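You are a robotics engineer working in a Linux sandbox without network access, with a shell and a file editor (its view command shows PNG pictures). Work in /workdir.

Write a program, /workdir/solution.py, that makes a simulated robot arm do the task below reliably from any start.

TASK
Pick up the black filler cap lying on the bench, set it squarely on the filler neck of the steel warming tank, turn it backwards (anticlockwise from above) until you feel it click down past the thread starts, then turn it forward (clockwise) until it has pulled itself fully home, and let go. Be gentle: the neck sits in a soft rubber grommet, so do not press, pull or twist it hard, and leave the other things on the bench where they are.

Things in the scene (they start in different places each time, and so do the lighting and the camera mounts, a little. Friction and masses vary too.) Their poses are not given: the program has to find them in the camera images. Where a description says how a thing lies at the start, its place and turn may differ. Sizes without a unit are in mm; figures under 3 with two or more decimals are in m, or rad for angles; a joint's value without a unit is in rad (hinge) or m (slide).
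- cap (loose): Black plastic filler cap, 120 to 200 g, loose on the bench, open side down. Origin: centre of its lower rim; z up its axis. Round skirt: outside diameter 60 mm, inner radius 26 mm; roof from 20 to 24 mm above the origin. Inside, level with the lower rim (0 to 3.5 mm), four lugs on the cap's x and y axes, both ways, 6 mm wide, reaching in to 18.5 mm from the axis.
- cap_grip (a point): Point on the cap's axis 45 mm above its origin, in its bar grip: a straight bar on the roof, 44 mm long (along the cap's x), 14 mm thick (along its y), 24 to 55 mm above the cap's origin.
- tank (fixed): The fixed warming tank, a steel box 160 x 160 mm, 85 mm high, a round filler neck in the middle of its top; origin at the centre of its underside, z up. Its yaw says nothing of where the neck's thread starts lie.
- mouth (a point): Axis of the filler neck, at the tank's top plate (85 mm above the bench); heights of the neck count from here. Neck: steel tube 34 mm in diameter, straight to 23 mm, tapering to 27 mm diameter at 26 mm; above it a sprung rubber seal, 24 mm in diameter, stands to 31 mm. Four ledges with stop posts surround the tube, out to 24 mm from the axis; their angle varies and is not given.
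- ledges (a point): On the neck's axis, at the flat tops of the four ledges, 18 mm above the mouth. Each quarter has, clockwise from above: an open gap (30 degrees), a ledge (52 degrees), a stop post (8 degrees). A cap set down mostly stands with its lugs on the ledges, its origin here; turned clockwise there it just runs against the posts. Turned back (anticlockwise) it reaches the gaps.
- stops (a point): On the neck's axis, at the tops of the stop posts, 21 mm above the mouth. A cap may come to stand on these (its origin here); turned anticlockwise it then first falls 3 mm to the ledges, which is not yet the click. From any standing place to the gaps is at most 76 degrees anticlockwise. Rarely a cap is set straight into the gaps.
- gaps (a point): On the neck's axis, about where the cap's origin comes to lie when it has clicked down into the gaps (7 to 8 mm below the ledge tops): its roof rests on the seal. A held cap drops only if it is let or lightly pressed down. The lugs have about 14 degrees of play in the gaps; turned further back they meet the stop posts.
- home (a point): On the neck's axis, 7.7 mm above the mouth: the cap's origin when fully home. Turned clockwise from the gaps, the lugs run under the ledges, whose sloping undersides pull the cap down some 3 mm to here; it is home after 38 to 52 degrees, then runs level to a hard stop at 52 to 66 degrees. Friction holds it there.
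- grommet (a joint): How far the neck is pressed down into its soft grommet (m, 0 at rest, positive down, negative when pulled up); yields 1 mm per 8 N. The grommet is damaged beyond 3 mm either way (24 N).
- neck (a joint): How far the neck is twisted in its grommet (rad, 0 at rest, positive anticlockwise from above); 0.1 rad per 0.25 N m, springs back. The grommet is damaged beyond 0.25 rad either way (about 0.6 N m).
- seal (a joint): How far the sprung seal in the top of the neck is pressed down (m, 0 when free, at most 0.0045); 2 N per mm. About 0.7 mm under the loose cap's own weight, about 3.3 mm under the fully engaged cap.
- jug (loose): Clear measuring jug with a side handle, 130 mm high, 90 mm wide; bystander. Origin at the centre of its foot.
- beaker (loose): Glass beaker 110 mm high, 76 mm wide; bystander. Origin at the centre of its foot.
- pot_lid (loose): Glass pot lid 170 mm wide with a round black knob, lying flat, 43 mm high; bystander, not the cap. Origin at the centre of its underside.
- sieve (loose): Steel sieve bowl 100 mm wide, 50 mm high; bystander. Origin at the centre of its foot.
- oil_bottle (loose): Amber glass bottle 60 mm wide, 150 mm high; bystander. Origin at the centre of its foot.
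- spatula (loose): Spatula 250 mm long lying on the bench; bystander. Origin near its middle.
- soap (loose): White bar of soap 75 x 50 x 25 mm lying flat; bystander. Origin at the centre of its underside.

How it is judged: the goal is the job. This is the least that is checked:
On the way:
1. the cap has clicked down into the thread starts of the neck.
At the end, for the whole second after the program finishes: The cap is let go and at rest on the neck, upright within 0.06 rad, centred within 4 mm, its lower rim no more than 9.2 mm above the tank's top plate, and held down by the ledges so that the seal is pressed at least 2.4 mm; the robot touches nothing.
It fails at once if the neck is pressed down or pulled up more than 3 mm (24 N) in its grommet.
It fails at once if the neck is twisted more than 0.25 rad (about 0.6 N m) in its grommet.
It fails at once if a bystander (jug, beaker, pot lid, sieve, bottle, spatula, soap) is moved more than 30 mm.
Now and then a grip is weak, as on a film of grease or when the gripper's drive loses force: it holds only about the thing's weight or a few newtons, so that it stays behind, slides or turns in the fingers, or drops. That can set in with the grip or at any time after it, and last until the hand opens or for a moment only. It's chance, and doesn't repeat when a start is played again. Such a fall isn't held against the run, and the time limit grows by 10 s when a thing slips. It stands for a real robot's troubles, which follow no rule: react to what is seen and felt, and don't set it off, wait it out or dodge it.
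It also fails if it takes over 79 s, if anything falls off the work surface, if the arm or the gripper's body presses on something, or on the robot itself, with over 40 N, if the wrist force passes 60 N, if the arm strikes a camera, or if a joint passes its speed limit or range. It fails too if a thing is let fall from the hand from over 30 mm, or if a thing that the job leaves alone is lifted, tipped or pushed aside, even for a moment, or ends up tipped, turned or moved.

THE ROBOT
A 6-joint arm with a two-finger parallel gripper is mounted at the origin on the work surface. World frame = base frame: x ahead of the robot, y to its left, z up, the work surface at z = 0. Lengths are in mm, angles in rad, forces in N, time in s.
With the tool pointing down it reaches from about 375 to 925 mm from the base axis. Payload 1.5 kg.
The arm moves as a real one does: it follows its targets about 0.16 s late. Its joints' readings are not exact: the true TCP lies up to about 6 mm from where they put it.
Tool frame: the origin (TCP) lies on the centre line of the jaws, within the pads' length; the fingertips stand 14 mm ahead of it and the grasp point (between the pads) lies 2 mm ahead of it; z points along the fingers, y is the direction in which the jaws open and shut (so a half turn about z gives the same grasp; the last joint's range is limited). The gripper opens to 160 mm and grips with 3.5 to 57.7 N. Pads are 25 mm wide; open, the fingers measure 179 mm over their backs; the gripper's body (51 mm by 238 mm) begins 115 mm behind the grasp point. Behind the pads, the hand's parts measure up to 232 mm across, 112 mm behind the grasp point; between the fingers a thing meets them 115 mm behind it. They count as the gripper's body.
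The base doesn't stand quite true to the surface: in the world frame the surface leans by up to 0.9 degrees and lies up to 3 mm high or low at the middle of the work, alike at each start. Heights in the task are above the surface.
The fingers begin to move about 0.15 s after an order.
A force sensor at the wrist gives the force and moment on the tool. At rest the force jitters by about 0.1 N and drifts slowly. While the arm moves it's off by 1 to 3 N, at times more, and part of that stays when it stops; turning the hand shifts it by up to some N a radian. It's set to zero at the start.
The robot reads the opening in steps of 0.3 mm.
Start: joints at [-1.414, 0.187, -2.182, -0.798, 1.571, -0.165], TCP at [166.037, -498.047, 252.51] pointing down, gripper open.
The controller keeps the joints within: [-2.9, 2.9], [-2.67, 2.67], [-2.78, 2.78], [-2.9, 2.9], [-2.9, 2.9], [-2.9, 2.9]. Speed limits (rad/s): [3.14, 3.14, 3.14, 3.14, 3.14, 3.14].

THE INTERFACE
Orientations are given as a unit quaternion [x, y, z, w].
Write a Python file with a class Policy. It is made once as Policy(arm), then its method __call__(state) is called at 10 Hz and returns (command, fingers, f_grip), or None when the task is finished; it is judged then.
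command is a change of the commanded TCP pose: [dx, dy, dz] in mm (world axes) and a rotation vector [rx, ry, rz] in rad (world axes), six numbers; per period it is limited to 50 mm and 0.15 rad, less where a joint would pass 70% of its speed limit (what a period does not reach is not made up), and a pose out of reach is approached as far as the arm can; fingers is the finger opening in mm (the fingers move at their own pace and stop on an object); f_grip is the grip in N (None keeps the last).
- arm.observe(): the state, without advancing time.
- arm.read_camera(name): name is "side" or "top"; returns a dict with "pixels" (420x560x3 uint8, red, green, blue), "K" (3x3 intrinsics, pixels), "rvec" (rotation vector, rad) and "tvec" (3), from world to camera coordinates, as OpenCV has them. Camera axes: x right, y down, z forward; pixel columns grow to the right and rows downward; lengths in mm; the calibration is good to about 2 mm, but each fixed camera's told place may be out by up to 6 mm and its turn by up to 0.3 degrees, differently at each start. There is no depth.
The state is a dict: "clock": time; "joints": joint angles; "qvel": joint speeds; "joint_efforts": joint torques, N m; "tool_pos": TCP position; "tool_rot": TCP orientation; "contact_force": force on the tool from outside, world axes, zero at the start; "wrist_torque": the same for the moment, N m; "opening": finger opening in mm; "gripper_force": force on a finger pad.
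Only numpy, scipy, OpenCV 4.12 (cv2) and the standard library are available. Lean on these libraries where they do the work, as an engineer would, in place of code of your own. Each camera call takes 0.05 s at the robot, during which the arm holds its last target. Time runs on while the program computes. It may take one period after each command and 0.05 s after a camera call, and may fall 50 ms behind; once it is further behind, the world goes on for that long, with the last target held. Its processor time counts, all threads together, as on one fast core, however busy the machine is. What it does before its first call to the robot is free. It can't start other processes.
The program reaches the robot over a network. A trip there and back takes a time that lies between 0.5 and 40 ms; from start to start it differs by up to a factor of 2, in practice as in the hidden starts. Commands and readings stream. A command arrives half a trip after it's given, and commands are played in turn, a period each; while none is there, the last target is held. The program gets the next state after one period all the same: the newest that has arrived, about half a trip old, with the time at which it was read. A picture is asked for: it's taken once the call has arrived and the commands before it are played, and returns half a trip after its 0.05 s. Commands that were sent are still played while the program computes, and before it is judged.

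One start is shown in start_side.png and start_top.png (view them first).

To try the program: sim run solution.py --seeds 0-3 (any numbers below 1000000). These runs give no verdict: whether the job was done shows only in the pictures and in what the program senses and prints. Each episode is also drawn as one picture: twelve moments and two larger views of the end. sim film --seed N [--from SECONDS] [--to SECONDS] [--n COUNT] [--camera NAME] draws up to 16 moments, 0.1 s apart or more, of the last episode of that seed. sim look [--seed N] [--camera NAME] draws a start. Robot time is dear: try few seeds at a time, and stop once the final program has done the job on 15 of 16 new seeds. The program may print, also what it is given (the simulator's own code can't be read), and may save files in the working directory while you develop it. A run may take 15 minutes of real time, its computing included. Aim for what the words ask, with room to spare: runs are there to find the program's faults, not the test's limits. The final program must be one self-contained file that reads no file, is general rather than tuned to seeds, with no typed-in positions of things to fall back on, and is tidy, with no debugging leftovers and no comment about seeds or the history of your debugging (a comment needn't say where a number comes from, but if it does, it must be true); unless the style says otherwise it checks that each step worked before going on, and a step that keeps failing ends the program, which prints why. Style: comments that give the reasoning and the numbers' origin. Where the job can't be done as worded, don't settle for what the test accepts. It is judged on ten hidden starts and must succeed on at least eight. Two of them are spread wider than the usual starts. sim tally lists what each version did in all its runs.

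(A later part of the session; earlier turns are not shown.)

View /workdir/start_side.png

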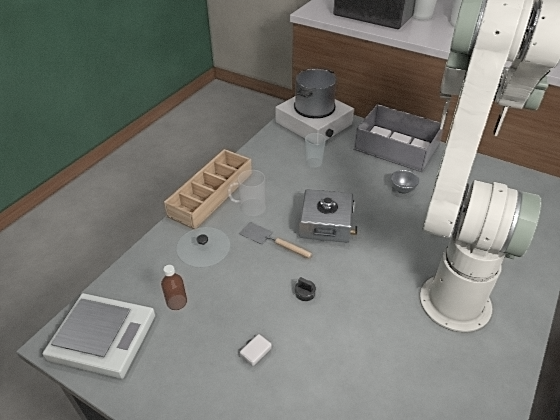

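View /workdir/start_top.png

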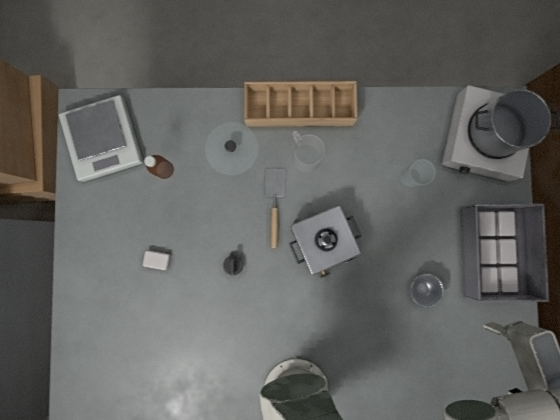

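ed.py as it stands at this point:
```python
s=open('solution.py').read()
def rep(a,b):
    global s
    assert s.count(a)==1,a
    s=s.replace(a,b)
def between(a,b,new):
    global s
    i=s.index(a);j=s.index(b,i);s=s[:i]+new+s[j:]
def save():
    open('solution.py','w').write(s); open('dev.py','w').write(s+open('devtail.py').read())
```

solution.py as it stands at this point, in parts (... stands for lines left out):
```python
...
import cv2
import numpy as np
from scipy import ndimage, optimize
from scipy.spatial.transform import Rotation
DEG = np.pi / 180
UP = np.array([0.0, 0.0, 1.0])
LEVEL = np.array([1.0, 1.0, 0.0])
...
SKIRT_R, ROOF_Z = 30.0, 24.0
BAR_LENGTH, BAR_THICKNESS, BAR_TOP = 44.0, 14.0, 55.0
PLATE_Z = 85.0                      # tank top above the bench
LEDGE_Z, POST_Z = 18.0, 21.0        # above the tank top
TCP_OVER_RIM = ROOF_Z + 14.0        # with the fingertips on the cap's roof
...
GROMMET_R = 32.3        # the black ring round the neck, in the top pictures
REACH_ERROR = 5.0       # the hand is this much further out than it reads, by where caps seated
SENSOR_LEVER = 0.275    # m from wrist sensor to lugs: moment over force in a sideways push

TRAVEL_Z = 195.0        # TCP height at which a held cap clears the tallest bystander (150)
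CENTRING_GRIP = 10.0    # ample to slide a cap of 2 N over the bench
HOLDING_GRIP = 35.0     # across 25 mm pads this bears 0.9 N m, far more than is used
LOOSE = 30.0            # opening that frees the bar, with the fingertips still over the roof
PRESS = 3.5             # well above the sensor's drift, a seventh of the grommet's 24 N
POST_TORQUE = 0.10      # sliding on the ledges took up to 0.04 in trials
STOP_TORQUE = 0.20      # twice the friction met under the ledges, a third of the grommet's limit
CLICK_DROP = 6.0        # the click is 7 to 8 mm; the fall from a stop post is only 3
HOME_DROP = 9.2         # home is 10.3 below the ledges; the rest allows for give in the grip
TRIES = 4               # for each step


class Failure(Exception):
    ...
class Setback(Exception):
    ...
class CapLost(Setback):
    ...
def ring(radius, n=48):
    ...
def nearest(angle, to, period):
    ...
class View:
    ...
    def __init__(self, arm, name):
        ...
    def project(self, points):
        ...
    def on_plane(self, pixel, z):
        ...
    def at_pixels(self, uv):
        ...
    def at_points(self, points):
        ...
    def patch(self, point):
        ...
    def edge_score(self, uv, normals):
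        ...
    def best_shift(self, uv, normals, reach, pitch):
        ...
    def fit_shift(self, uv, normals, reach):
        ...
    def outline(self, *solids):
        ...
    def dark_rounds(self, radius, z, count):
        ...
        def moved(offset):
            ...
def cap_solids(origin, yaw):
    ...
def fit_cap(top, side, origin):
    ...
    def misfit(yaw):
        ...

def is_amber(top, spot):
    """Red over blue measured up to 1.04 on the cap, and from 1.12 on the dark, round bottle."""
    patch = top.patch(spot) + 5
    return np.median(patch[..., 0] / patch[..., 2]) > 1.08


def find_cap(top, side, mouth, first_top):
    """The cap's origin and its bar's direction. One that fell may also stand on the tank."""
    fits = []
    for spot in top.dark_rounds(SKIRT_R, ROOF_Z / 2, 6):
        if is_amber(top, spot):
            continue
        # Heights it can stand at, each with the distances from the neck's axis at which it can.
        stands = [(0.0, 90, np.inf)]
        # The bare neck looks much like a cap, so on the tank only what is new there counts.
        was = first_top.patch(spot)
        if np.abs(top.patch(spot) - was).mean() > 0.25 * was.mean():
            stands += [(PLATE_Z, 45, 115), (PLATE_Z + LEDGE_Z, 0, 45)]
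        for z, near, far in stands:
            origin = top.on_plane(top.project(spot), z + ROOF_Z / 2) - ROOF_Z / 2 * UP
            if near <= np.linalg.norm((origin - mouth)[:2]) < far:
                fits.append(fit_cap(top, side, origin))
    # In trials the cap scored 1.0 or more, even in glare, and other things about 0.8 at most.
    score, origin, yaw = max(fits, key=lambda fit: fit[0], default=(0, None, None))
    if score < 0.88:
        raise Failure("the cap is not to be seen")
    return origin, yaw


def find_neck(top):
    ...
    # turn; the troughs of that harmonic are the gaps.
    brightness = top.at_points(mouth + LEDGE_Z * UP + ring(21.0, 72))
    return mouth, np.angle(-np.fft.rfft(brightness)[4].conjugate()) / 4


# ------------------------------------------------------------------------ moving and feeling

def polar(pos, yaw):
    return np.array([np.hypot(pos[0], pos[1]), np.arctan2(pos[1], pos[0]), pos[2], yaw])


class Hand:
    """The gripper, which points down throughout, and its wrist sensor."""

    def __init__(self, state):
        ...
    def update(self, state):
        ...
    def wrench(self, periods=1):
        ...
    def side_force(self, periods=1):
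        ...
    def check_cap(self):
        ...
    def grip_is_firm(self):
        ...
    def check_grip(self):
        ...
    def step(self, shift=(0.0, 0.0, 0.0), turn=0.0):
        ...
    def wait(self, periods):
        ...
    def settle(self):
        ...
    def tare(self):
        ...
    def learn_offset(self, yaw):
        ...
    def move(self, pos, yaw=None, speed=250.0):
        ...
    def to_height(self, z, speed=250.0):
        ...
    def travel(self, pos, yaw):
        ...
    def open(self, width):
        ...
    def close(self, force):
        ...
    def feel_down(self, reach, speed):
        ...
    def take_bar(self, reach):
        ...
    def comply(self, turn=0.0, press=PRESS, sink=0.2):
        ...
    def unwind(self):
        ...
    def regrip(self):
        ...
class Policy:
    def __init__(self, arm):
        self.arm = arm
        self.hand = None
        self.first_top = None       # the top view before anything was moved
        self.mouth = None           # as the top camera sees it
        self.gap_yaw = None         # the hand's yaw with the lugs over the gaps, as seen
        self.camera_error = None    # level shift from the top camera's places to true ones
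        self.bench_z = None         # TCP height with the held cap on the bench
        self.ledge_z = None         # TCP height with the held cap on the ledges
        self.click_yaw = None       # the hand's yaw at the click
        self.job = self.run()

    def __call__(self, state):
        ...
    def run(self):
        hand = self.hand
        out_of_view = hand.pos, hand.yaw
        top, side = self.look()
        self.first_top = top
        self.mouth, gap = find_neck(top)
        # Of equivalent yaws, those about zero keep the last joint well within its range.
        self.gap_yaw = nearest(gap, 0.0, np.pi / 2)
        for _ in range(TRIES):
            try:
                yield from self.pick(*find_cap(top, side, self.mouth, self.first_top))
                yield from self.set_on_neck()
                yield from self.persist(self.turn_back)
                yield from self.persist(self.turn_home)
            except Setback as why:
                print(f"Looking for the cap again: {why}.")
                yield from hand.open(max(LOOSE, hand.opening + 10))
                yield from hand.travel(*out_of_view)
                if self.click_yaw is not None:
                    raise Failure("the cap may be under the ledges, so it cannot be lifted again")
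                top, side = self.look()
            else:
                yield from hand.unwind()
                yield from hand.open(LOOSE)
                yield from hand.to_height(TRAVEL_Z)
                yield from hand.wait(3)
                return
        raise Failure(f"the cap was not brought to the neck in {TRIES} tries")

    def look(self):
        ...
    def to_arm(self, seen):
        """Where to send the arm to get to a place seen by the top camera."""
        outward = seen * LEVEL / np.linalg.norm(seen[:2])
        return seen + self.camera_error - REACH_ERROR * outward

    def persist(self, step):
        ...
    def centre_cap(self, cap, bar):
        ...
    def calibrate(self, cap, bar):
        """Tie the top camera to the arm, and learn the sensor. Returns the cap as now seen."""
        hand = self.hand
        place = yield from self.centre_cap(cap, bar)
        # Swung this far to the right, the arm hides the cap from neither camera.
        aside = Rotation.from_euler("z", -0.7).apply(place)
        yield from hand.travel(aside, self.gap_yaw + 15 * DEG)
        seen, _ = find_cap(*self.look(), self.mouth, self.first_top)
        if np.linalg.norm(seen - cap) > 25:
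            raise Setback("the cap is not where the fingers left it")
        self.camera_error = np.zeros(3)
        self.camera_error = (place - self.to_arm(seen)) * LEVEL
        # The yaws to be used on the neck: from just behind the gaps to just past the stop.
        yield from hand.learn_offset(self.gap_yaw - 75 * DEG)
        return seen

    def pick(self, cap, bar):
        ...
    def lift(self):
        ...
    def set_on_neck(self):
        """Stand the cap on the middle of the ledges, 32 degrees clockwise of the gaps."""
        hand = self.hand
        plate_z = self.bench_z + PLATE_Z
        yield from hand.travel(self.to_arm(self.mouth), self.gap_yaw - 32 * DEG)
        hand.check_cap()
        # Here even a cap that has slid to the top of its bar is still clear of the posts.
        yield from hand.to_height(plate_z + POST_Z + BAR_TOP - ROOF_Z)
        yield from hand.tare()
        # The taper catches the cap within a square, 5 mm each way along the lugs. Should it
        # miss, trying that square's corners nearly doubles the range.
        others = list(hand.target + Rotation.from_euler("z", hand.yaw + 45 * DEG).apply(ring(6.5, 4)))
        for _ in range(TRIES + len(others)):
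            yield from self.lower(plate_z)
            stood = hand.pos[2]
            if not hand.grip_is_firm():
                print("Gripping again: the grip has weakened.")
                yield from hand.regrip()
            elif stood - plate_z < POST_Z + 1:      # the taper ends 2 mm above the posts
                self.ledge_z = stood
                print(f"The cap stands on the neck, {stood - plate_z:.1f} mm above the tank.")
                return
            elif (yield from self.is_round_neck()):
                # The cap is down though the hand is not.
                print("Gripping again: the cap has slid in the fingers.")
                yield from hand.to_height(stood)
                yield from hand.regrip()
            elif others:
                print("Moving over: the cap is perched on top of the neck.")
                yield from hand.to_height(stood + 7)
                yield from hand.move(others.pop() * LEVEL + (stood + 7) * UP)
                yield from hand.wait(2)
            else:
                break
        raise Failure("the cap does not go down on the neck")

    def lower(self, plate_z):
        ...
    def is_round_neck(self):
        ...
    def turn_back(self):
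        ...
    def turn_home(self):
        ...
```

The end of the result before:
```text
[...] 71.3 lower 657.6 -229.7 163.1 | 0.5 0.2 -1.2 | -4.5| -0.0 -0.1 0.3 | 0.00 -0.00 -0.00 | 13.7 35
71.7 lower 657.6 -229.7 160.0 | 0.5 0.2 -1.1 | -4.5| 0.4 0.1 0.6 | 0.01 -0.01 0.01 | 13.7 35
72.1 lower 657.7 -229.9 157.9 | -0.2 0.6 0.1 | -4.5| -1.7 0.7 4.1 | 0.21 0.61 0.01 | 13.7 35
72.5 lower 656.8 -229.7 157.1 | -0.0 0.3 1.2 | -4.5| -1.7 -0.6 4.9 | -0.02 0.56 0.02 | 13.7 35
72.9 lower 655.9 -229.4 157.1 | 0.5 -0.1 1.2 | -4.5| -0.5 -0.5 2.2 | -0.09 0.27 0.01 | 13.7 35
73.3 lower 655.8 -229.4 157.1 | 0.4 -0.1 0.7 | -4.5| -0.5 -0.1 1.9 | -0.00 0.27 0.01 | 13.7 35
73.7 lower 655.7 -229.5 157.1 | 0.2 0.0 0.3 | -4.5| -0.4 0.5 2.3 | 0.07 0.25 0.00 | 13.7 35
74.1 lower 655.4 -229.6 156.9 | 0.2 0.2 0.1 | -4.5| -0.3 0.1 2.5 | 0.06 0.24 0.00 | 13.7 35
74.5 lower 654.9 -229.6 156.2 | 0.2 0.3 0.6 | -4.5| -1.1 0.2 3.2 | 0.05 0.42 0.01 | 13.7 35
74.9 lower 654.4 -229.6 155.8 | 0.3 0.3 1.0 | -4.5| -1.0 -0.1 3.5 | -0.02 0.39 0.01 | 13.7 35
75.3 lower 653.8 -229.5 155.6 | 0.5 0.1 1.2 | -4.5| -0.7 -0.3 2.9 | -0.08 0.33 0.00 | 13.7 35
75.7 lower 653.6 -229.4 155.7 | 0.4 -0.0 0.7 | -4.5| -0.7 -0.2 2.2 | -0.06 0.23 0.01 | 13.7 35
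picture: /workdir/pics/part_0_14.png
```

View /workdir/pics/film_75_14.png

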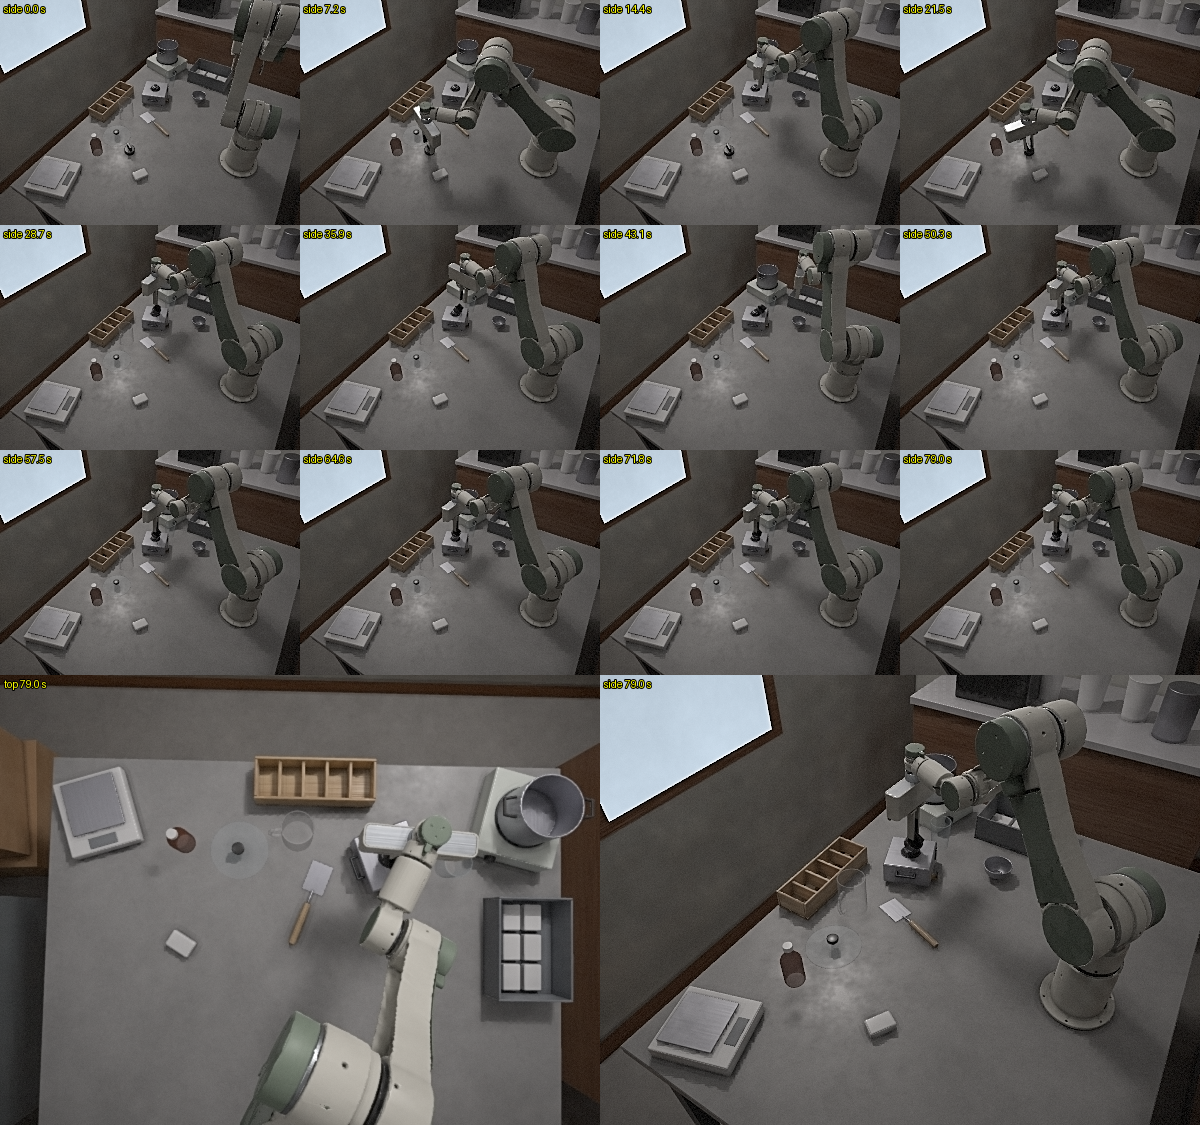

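```bash
cd /workdir; python3 - <<'E'
from ed import *
rep('''def find_cap(top, side, mouth, first_top):
    """The cap's origin and its bar's direction. One that fell may also stand on the tank."""''','''def find_cap(top, side, mouth, first_top=None):
    """The cap's origin and its bar's direction. Given the top view from the start, the tank is
    searched as well as the bench, for a cap that fell there."""''')
rep("was = first_top.patch(spot)","was = (first_top or top).patch(spot)")
rep("        self.first_top = None       # the top view before anything was moved\n","")
rep("        self.first_top = top\n","        first_top, last_trouble = top, None\n")
rep("self.mouth, self.first_top))","self.mouth, first_top))")
rep("self.mouth, self.first_top)","self.mouth)")
rep('''                print(f"Looking for the cap again: {why}.")''','''                print(f"Backing off: {why}.")''')
rep('''lifted again")
''','''lifted again")
                # A lost cap is chance, but anything else that recurs will go on recurring.
                if str(why) == last_trouble and not isinstance(why, CapLost):
                    raise Failure(f"{why}, twice running; the cap may not be upright")
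                last_trouble = str(why)
''')
rep("hand.open(max(LOOSE, hand.opening + 10))","hand.open(np.clip(hand.opening + 10, LOOSE, 150))")
rep("# sliding on the ledges took up to 0.04 in trials","# turning back took up to 0.06 in trials")
rep("        others = list(hand.target + Rotation.from_euler(\"z\", hand.yaw + 45 * DEG).apply(ring(6.5, 4)))","        corners = Rotation.from_euler(\"z\", hand.yaw + 45 * DEG).apply(ring(6.5, 4))\n        others = list(hand.target + corners)")
rep("        self.camera_error = np.zeros(3)\n        self.camera_error = (place - self.to_arm(seen)) * LEVEL","        self.camera_error = (place + overreach(place) - seen) * LEVEL")
rep("        outward = seen * LEVEL / np.linalg.norm(seen[:2])\n        return seen + self.camera_error - REACH_ERROR * outward","        return seen + self.camera_error - overreach(seen)")
rep("def polar(pos, yaw):\n",'''def overreach(pos):
    """From where the arm reads that the hand is, to where it truly is."""
    return REACH_ERROR * pos * LEVEL / np.linalg.norm(pos[:2])


def polar(pos, yaw):
''')
save()
E
sed -n '/^class Policy/,$p' solution.py; awk 'length>100' solution.py; sim run solution.py --seeds 200-207
```

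```text
class Policy:
    def __init__(self, arm):
        self.arm = arm
        self.hand = None
        self.mouth = None           # as the top camera sees it
        self.gap_yaw = None         # the hand's yaw with the lugs over the gaps, as seen
        self.camera_error = None    # level shift from the top camera's places to true ones
        self.bench_z = None         # TCP height with the held cap on the bench
        self.ledge_z = None         # TCP height with the held cap on the ledges
        self.click_yaw = None       # the hand's yaw at the click
        self.job = self.run()

    def __call__(self, state):
        if self.hand is None:
            self.hand = Hand(state)
        self.hand.update(state)
        try:
            return next(self.job, None)
        except Failure as why:
            print(f"Giving up: {why}.")
            return None

    def run(self):
        hand = self.hand
        out_of_view = hand.pos, hand.yaw
        top, side = self.look()
        first_top, last_trouble = top, None
        self.mouth, gap = find_neck(top)
        # Of equivalent yaws, those about zero keep the last joint well within its range.
        self.gap_yaw = nearest(gap, 0.0, np.pi / 2)
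        for _ in range(TRIES):
            try:
                yield from self.pick(*find_cap(top, side, self.mouth, first_top))
                yield from self.set_on_neck()
                yield from self.persist(self.turn_back)
                yield from self.persist(self.turn_home)
            except Setback as why:
                print(f"Backing off: {why}.")
                yield from hand.open(np.clip(hand.opening + 10, LOOSE, 150))
                yield from hand.travel(*out_of_view)
                if self.click_yaw is not None:
                    raise Failure("the cap may be under the ledges, so it cannot be lifted again")
                # A lost cap is chance, but anything else that recurs will go on recurring.
                if str(why) == last_trouble and not isinstance(why, CapLost):
                    raise Failure(f"{why}, twice running; the cap may not be upright")
                last_trouble = str(why)
                top, side = self.look()
            else:
                yield from hand.unwind()
                yield from hand.open(LOOSE)
                yield from hand.to_height(TRAVEL_Z)
                yield from hand.wait(3)
                return
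        raise Failure(f"the cap was not brought to the neck in {TRIES} tries")

    def look(self):
        return View(self.arm, "top"), View(self.arm, "side")

    def to_arm(self, seen):
        """Where to send the arm to get to a place seen by the top camera."""
        return seen + self.camera_error - overreach(seen)

    def persist(self, step):
        """Run a step with the cap in hand, gripping afresh whenever it does not work."""
        for left in reversed(range(TRIES)):
            try:
                return (yield from step())
            except CapLost:
                raise
            except Setback as why:
                if not left:
                    raise Failure(f"{why}, at the last of {TRIES} tries")
                print(f"Gripping again: {why}.")
                yield from self.hand.regrip()

    def centre_cap(self, cap, bar):
        """Slide the cap under the hand's axis. Returns that place, in the arm's terms."""
        hand = self.hand
        # 20 mm clear of either end of the bar, for the errors of camera and arm.
        hand.fingers = BAR_LENGTH + 40
        lengthwise = nearest(bar + np.pi / 2, 0.0, np.pi)
        yield from hand.travel(cap, lengthwise)
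        yield from hand.to_height(BAR_TOP + 30)
        yield from hand.settle()
        # Fingertips 12 mm over the roof: bench and arm may be out by 9 in height.
        yield from hand.move(cap + (TCP_OVER_RIM + 12) * UP, speed=40)
        for yaw, width, clear in ((lengthwise, BAR_LENGTH, 76.0), (bar, BAR_THICKNESS, LOOSE)):
            yield from hand.move(hand.target, yaw)
            yield from hand.close(CENTRING_GRIP)
            # Caught askew by its ends, the bar measures at most its diagonal, 2.2 mm more.
            if abs(hand.opening - width) > 2.5:
                raise Setback(f"the bar measures {hand.opening:.0f} mm instead of {width:.0f}")
            place = hand.pos
            yield from hand.open(clear)
        return place

    def calibrate(self, cap, bar):
        """Tie the top camera to the arm, and learn the sensor. Returns the cap as now seen."""
        hand = self.hand
        place = yield from self.centre_cap(cap, bar)
        # Swung this far to the right, the arm hides the cap from neither camera.
        aside = Rotation.from_euler("z", -0.7).apply(place)
        yield from hand.travel(aside, self.gap_yaw + 15 * DEG)
        seen, _ = find_cap(*self.look(), self.mouth)
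        if np.linalg.norm(seen - cap) > 25:
            raise Setback("the cap is not where the fingers left it")
        self.camera_error = (place + overreach(place) - seen) * LEVEL
        # The yaws to be used on the neck: from just behind the gaps to just past the stop.
        yield from hand.learn_offset(self.gap_yaw - 75 * DEG)
        return seen

    def pick(self, cap, bar):
        hand = self.hand
        bar = nearest(bar, 0.0, np.pi)
        if self.camera_error is None:
            cap = yield from self.calibrate(cap, bar)
        hand.fingers = LOOSE
        yield from hand.travel(self.to_arm(cap), bar)
        yield from hand.to_height(cap[2] + BAR_TOP + 25)
        # Slowly, as the fingers pass the bar with only 8 mm to spare.
        yield from hand.to_height(cap[2] + TCP_OVER_RIM + 9, speed=18)
        roof = yield from hand.take_bar(reach=25)
        # Only the first touch is sure to be of a cap that lies flat on the bench.
        if self.bench_z is None:
            self.bench_z = roof
        yield from self.persist(self.lift)

    def lift(self):
        """Lift the cap, and put it back if the grip is not fit to carry it over the bench."""
        hand = self.hand
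        hand.check_grip()
        stood = hand.target[2]
        yield from hand.to_height(TRAVEL_Z)
        yield from hand.wait(2)
        hand.check_cap()
        if not hand.grip_is_firm():
            # It may hang lower by now, by up to the height of its bar.
            yield from hand.to_height(stood + BAR_TOP - ROOF_Z)
            yield from hand.wait(4)
            yield from hand.feel_down(BAR_TOP - ROOF_Z, speed=10)
            raise Setback("the grip weakened during the lift")

    def set_on_neck(self):
        """Stand the cap on the middle of the ledges, 32 degrees clockwise of the gaps."""
        hand = self.hand
        plate_z = self.bench_z + PLATE_Z
        yield from hand.travel(self.to_arm(self.mouth), self.gap_yaw - 32 * DEG)
        hand.check_cap()
        # Here even a cap that has slid to the top of its bar is still clear of the posts.
        yield from hand.to_height(plate_z + POST_Z + BAR_TOP - ROOF_Z)
        yield from hand.tare()
        # The taper catches the cap within a square, 5 mm each way along the lugs. Should it
        # miss, trying that square's corners nearly doubles the range.
        corners = Rotation.from_euler("z", hand.yaw + 45 * DEG).apply(ring(6.5, 4))
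        others = list(hand.target + corners)
        for _ in range(TRIES + len(others)):
            yield from self.lower(plate_z)
            stood = hand.pos[2]
            if not hand.grip_is_firm():
                print("Gripping again: the grip has weakened.")
                yield from hand.regrip()
            elif stood - plate_z < POST_Z + 1:      # the taper ends 2 mm above the posts
                self.ledge_z = stood
                print(f"The cap stands on the neck, {stood - plate_z:.1f} mm above the tank.")
                return
            elif (yield from self.is_round_neck()):
                # The cap is down though the hand is not.
                print("Gripping again: the cap has slid in the fingers.")
                yield from hand.to_height(stood)
                yield from hand.regrip()
            elif others:
                print("Moving over: the cap is perched on top of the neck.")
                yield from hand.to_height(stood + 7)
                yield from hand.move(others.pop() * LEVEL + (stood + 7) * UP)
                yield from hand.wait(2)
            else:
                break
        raise Failure("the cap does not go down on the neck")

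    def lower(self, plate_z):
        """Sink until the cap bears the press and rests, with no push from the side. The taper
        takes 2 or 3 s to slide down; 5 s of contact without rest means something else is up."""
        hand = self.hand
        trail, in_contact = [], 0
        while in_contact < 50:
            rim = hand.pos[2] - plate_z
            if rim < 5:
                raise Failure("the neck is not where it was seen")
            # 8 mm/s until the rim is level with the seal, 5 mm/s from there.
            yield from hand.comply(sink=0.5 if rim > 30 else 0.2)
            trail.append(hand.pos)
            in_contact += hand.wrench()[2] > 1.0
            if (len(trail) > 8 and np.linalg.norm(trail[-8] - trail[-1]) < 0.5
                    and hand.wrench(8)[2] > PRESS - 1 and np.linalg.norm(hand.side_force(8)) < 0.7):
                return

    def is_round_neck(self):
        """Round the tube the cap has 3 mm of play, and on top of it far more. Ease the press and
        try 5 mm both ways across the bar, where the cap cannot slide in the fingers."""
        hand = self.hand
        middle = hand.pos + 2.5 * UP
        across = np.array([-np.sin(hand.yaw), np.cos(hand.yaw), 0.0])
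        yield from hand.move(middle)
        for way in (across, -across):
            blocked = False
            while not blocked and (hand.target - middle) @ way < 5:
                yield from hand.step(0.4 * way)
                blocked = hand.side_force() @ way < -1.5
            yield from hand.move(middle)
            if not blocked:
                return False
        return True

    def turn_back(self):
        """Turn anticlockwise under a light press until the cap has dropped on to the seal."""
        hand = self.hand
        at_posts = 0
        for _ in range(150):
            hand.check_grip()
            w, drop = hand.wrench(2), self.ledge_z - hand.pos[2]
            if drop > CLICK_DROP and hand.wrench(3)[2] > PRESS - 1:
                self.click_yaw = hand.yaw
                print(f"It clicked down by {drop:.1f} mm.")
                return
            if at_posts:
                # Only in the gaps can the lugs meet the posts. If the hand does not follow
                # within 3 s, the cap went down without it.
                at_posts += 1
                if at_posts > 30:
                    raise Setback("the lugs met the posts, but no drop was felt")
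            elif w[5] < -POST_TORQUE:
                at_posts = 1
                yield from hand.unwind()
            # 13 degrees a second, and only while the ledges bear the press: the arm's lag then
            # carries the lugs some 4 degrees into the gaps' 14.
            on_ledges = w[2] > PRESS / 2 and drop < CLICK_DROP and not at_posts
            yield from hand.comply(1.3 * DEG if on_ledges else 0.0)
            if hand.yaw > self.gap_yaw + 60 * DEG:      # a full quarter from where it was set
                raise Failure("no click came in a quarter turn")
        raise Setback("the cap does not drop")

    def turn_home(self):
        """Turn clockwise to the hard stop, following the cap as the ledges pull it down."""
        hand = self.hand
        while hand.wrench(2)[5] < STOP_TORQUE:
            hand.check_grip()
            # The stop comes at 52 to 66 degrees: meet it at half speed, 7 degrees a second,
            # so that the lag adds under 0.1 N m.
            ordered = self.click_yaw - hand.target_yaw
            if ordered > 80 * DEG:
                raise Failure("the cap turns on without meeting the stop")
            yield from hand.comply(-(1.5 if ordered < 48 * DEG else 0.7) * DEG)
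        turned, drop = self.click_yaw - hand.yaw, self.ledge_z - hand.pos[2]
        report = f"{turned / DEG:.0f} degrees from the click, {drop:.1f} mm below the ledges"
        if turned < 50 * DEG or drop < HOME_DROP:
            raise Setback(f"the cap stopped short, {report}")
        print(f"It is home against the stop, {report}.")
seed 200: ran (47.8 s, 0.38 s of it while the program computed)
  peaks (forces smoothed over 0.04 s; joint_speed as a share of its limit): {'wrist_N': 5.59, 'joint_speed': 0.61}
  printed:
    The cap stands on the neck, 17.6 mm above the tank.
    It clicked down by 8.2 mm.
    It is home against the stop, 63 degrees from the click, 10.3 mm below the ledges.
seed 201: ran (51.18 s, 0.27 s of it while the program computed)
  peaks (forces smoothed over 0.04 s; joint_speed as a share of its limit): {'wrist_N': 5.33, 'joint_speed': 0.43}
  printed:
    The cap stands on the neck, 18.4 mm above the tank.
    It clicked down by 8.3 mm.
    It is home against the stop, 66 degrees from the click, 10.2 mm below the ledges.
seed 202: ran (50.8 s, 0.18 s of it while the program computed)
  peaks (forces smoothed over 0.04 s; joint_speed as a share of its limit): {'wrist_N': 5.84, 'joint_speed': 0.59}
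  printed:
    The cap stands on the neck, 18.5 mm above the tank.
    It clicked down by 8.4 mm.
    It is home against the stop, 65 degrees from the click, 10.3 mm below the ledges.
seed 203: ran (52.46 s, 0.25 s of it while the program computed)
  peaks (forces smoothed over 0.04 s; joint_speed as a share of its limit): {'wrist_N': 4.83, 'joint_speed': 0.43}
  printed:
    The cap stands on the neck, 18.4 mm above the tank.
    It clicked down by 8.5 mm.
    It is home against the stop, 66 degrees from the click, 10.3 mm below the ledges.
seed 204: ran (48.61 s, 0.4 s of it while the program computed)
  peaks (forces smoothed over 0.04 s; joint_speed as a share of its limit): {'wrist_N': 4.93, 'joint_speed': 0.43}
  printed:
    The cap stands on the neck, 17.2 mm above the tank.
    It clicked down by 8.1 mm.
    It is home against the stop, 65 degrees from the click, 10.3 mm below the ledges.
seed 205: ran (51.43 s, 0.22 s of it while the program computed)
  peaks (forces smoothed over 0.04 s; joint_speed as a share of its limit): {'wrist_N': 5.01, 'joint_speed': 0.43}
  printed:
    The cap stands on the neck, 17.9 mm above the tank.
    It clicked down by 8.6 mm.
    It is home against the stop, 64 degrees from the click, 10.4 mm below the ledges.
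seed 206: ran (49.08 s, 0.37 s of it while the program computed)
  peaks (forces smoothed over 0.04 s; joint_speed as a share of its limit): {'wrist_N': 5.46, 'joint_speed': 0.57}
  printed:
    The cap stands on the neck, 18.0 mm above the tank.
    It clicked down by 8.3 mm.
    It is home against the stop, 66 degrees from the click, 10.2 mm below the ledges.
seed 207: ran (50.18 s, 0.37 s of it while the program computed)
  peaks (forces smoothed over 0.04 s; joint_speed as a share of its limit): {'wrist_N': 5.7, 'joint_speed': 0.52}
  printed:
    The cap stands on the neck, 18.0 mm above the tank.
    It clicked down by 8.4 mm.
    It is home against the stop, 63 degrees from the click, 10.5 mm below the ledges.
seed 200 drawn, picture: /workdir/pics/film_84_200.png
seed 201 drawn, picture: /workdir/pics/film_84_201.png
seed 202 drawn, picture: /workdir/pics/film_84_202.png
seed 203 drawn, picture: /workdir/pics/film_84_203.png
seed 204 drawn, picture: /workdir/pics/film_84_204.png
seed 205 drawn, picture: /workdir/pics/film_84_205.png
seed 206 drawn, picture: /workdir/pics/film_84_206.png
seed 207 drawn, picture: /workdir/pics/film_84_207.png
8 run
```

```bash
cd /workdir; sim run solution.py --seeds 208-215; sim tally; python3 - <<'E'
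import cv2,glob,numpy as np
T=[cv2.imread(glob.glob(f'pics/film_*_{s}.png')[0])[800:1010,150:520] for s in range(200,216)]
cv2.imwrite('z.png',cv2.resize(np.vstack([np.hstack(T[i:i+4]) for i in range(0,16,4)]),None,fx=1.3,fy=1.3,interpolation=cv2.INTER_CUBIC))
E
```

View /workdir/z.png

```text
seed 208: ran (46.66 s, 0.24 s of it while the program computed)
  peaks (forces smoothed over 0.04 s; joint_speed as a share of its limit): {'wrist_N': 5.4, 'joint_speed': 0.43}
  printed:
    The cap stands on the neck, 17.5 mm above the tank.
    It clicked down by 8.1 mm.
    It is home against the stop, 62 degrees from the click, 10.2 mm below the ledges.
seed 209: ran (45.87 s, 0.36 s of it while the program computed)
  peaks (forces smoothed over 0.04 s; joint_speed as a share of its limit): {'wrist_N': 5.51, 'joint_speed': 0.43}
  printed:
    The cap stands on the neck, 17.5 mm above the tank.
    It clicked down by 8.5 mm.
    It is home against the stop, 62 degrees from the click, 10.2 mm below the ledges.
seed 210: ran (64.87 s, 0.45 s of it while the program computed)
  peaks (forces smoothed over 0.04 s; joint_speed as a share of its limit): {'wrist_N': 6.05, 'joint_speed': 0.43}
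  printed:
    Backing off: the cap is not in the fingers.
    The cap stands on the neck, 18.2 mm above the tank.
    It clicked down by 8.3 mm.
    It is home against the stop, 63 degrees from the click, 10.3 mm below the ledges.
seed 211: ran (46.14 s, 0.33 s of it while the program computed)
  peaks (forces smoothed over 0.04 s; joint_speed as a share of its limit): {'wrist_N': 6.44, 'joint_speed': 0.43}
  printed:
    The cap stands on the neck, 17.7 mm above the tank.
    It clicked down by 8.0 mm.
    It is home against the stop, 62 degrees from the click, 10.3 mm below the ledges.
seed 212: ran (47.05 s, 0.33 s of it while the program computed)
  peaks (forces smoothed over 0.04 s; joint_speed as a share of its limit): {'wrist_N': 5.31, 'joint_speed': 0.51}
  printed:
    The cap stands on the neck, 17.9 mm above the tank.
    It clicked down by 8.1 mm.
    It is home against the stop, 60 degrees from the click, 10.4 mm below the ledges.
seed 213: ran (48.14 s, 0.33 s of it while the program computed)
  peaks (forces smoothed over 0.04 s; joint_speed as a share of its limit): {'wrist_N': 6.22, 'joint_speed': 0.6}
  printed:
    The cap stands on the neck, 17.9 mm above the tank.
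    It clicked down by 8.6 mm.
    It is home against the stop, 62 degrees from the click, 10.3 mm below the ledges.
seed 214: ran (49.48 s, 0.27 s of it while the program computed)
  peaks (forces smoothed over 0.04 s; joint_speed as a share of its limit): {'wrist_N': 5.32, 'joint_speed': 0.43}
  printed:
    The cap stands on the neck, 17.2 mm above the tank.
    It clicked down by 8.5 mm.
    It is home against the stop, 62 degrees from the click, 10.1 mm below the ledges.
seed 215: ran (48.74 s, 0.33 s of it while the program computed)
  peaks (forces smoothed over 0.04 s; joint_speed as a share of its limit): {'wrist_N': 7.76, 'joint_speed': 0.43}
  printed:
    The cap stands on the neck, 17.9 mm above the tank.
    It clicked down by 8.3 mm.
    It is home against the stop, 64 degrees from the click, 10.3 mm below the ledges.
seed 208 drawn, picture: /workdir/pics/film_92_208.png
seed 209 drawn, picture: /workdir/pics/film_92_209.png
seed 210 drawn, picture: /workdir/pics/film_92_210.png
seed 211 drawn, picture: /workdir/pics/film_92_211.png
seed 212 drawn, picture: /workdir/pics/film_92_212.png
seed 213 drawn, picture: /workdir/pics/film_92_213.png
seed 214 drawn, picture: /workdir/pics/film_92_214.png
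seed 215 drawn, picture: /workdir/pics/film_92_215.png
8 run
versions 1-7: 65 runs
version 8, inj.py: 1 runs, on seeds 0; peak wrist force 38 N, highest fall 110 mm, largest shift of a thing to be left alone 20 mm
version 9, inj.py: 1 runs, on seeds 2; peak wrist force 6 N, highest fall 5 mm, largest shift of a thing to be left alone 0 mm
version 10, inj.py: 1 runs, on seeds 3; peak wrist force 7 N, highest fall 0 mm, largest shift of a thing to be left alone 0 mm
version 11, inj.py: 1 runs, on seeds 12; peak wrist force 5 N, highest fall 0 mm, largest shift of a thing to be left alone 0 mm
version 12, inj.py: 1 runs, on seeds 13; peak wrist force 7 N, highest fall 5 mm, largest shift of a thing to be left alone 0 mm
version 13, inj.py: 1 runs, on seeds 14; peak wrist force 0 N, highest fall 0 mm, largest shift of a thing to be left alone 0 mm
version 14, inj.py: 1 runs, on seeds 15; peak wrist force 6 N, highest fall 0 mm, largest shift of a thing to be left alone 0 mm
version 15, inj.py: 1 runs, on seeds 16; peak wrist force 6 N, highest fall 124 mm, largest shift of a thing to be left alone 0 mm
version 16, inj.py: 1 runs, on seeds 12; peak wrist force 5 N, highest fall 0 mm, largest shift of a thing to be left alone 0 mm
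version 17, inj.py: 1 runs, on seeds 14; peak wrist force 10 N, highest fall 29 mm, largest shift of a thing to be left alone 0 mm
version 18, inj.py: 1 runs, on seeds 0; peak wrist force 28 N, highest fall 112 mm, largest shift of a thing to be left alone 312 mm
version 19, solution.py as it stands: 16 runs, on seeds 200-215; peak wrist force 8 N, highest fall 0 mm, largest shift of a thing to be left alone 0 mm
```

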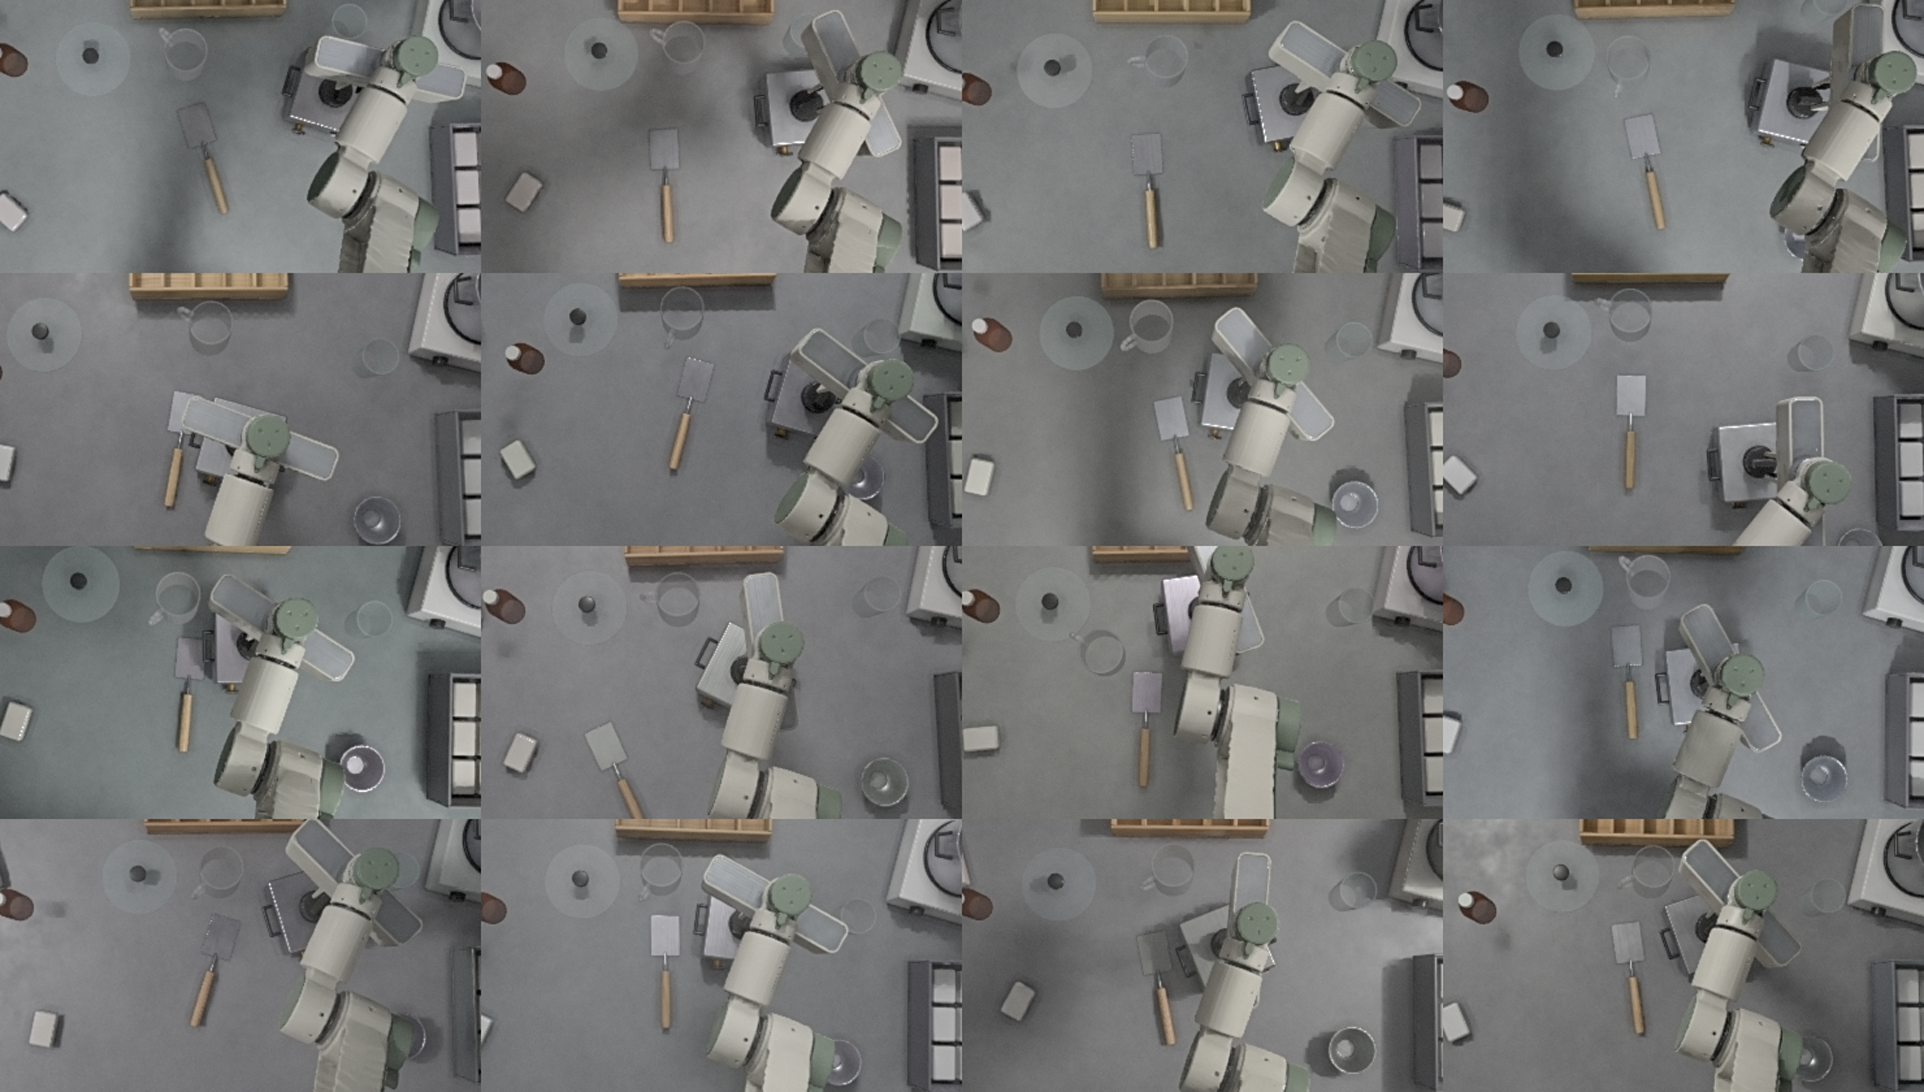

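View /workdir/pics/film_76_0.png

View /workdir/pics/film_92_210.png

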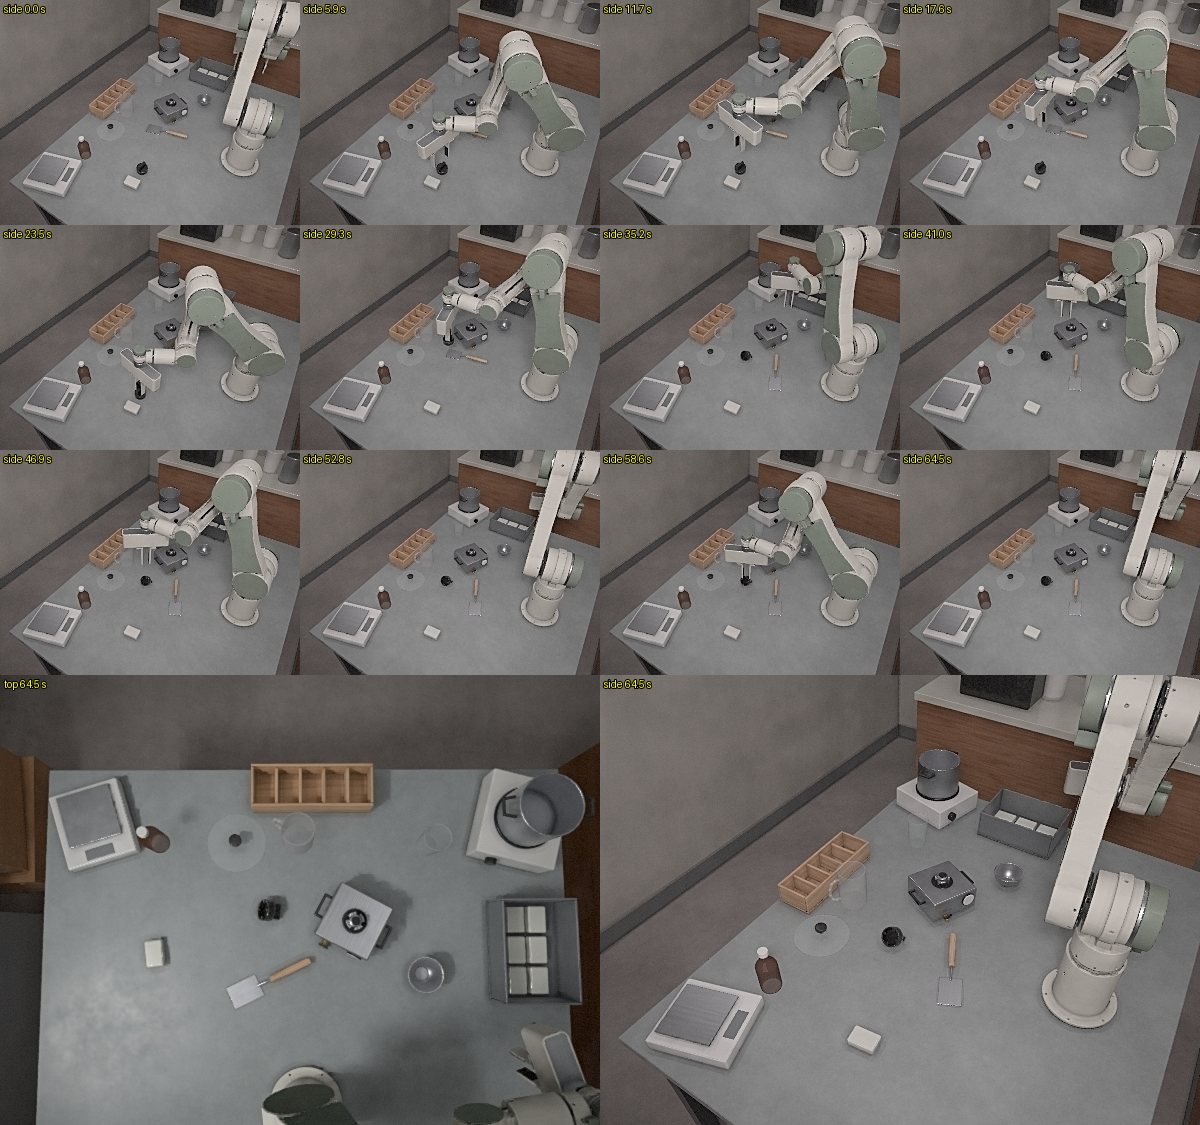

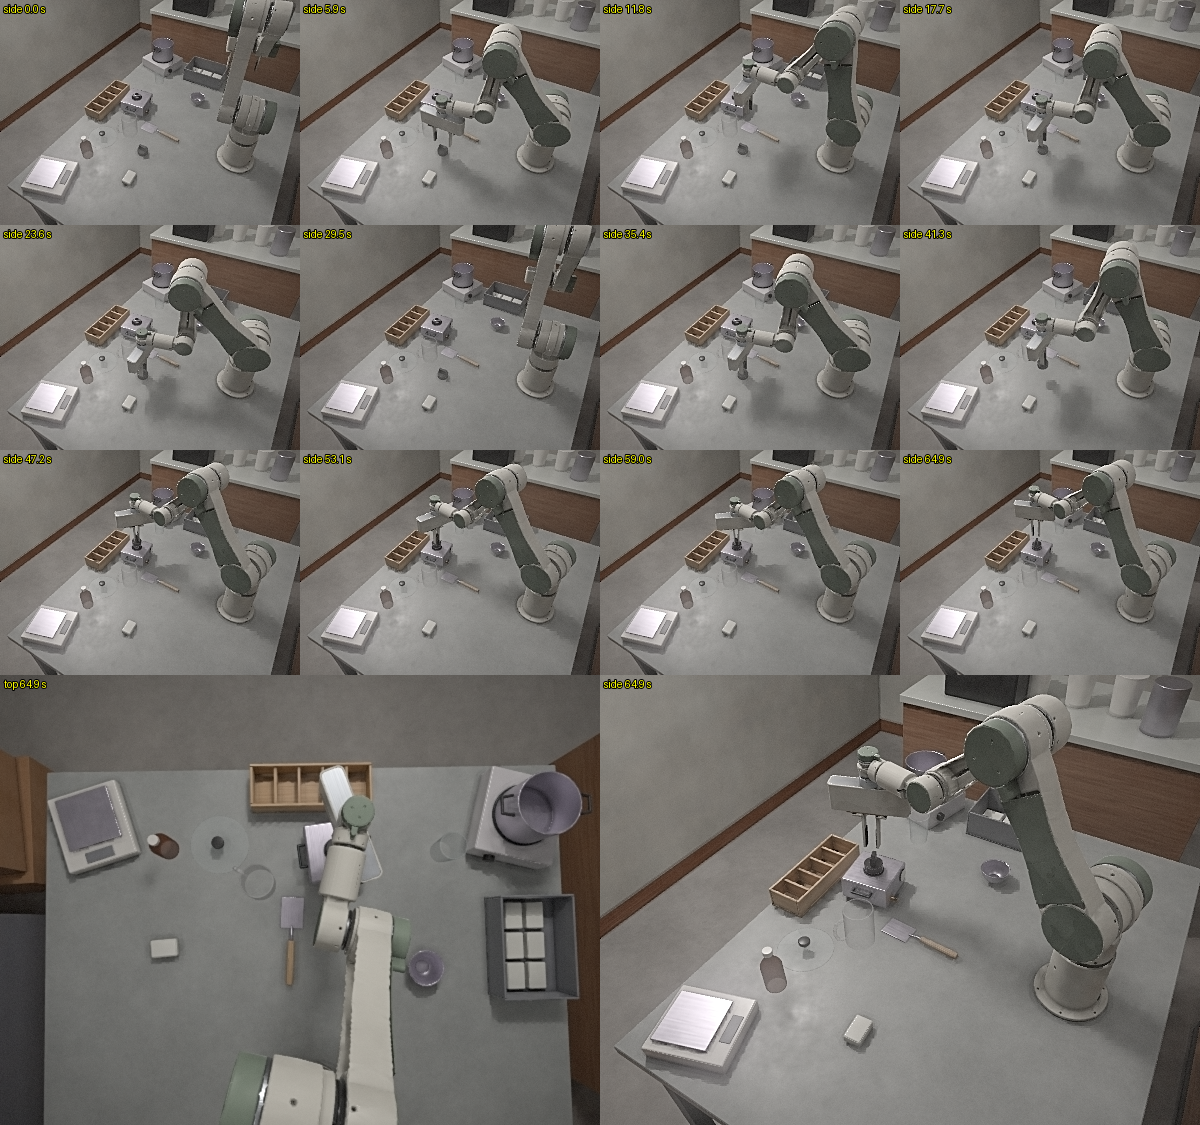

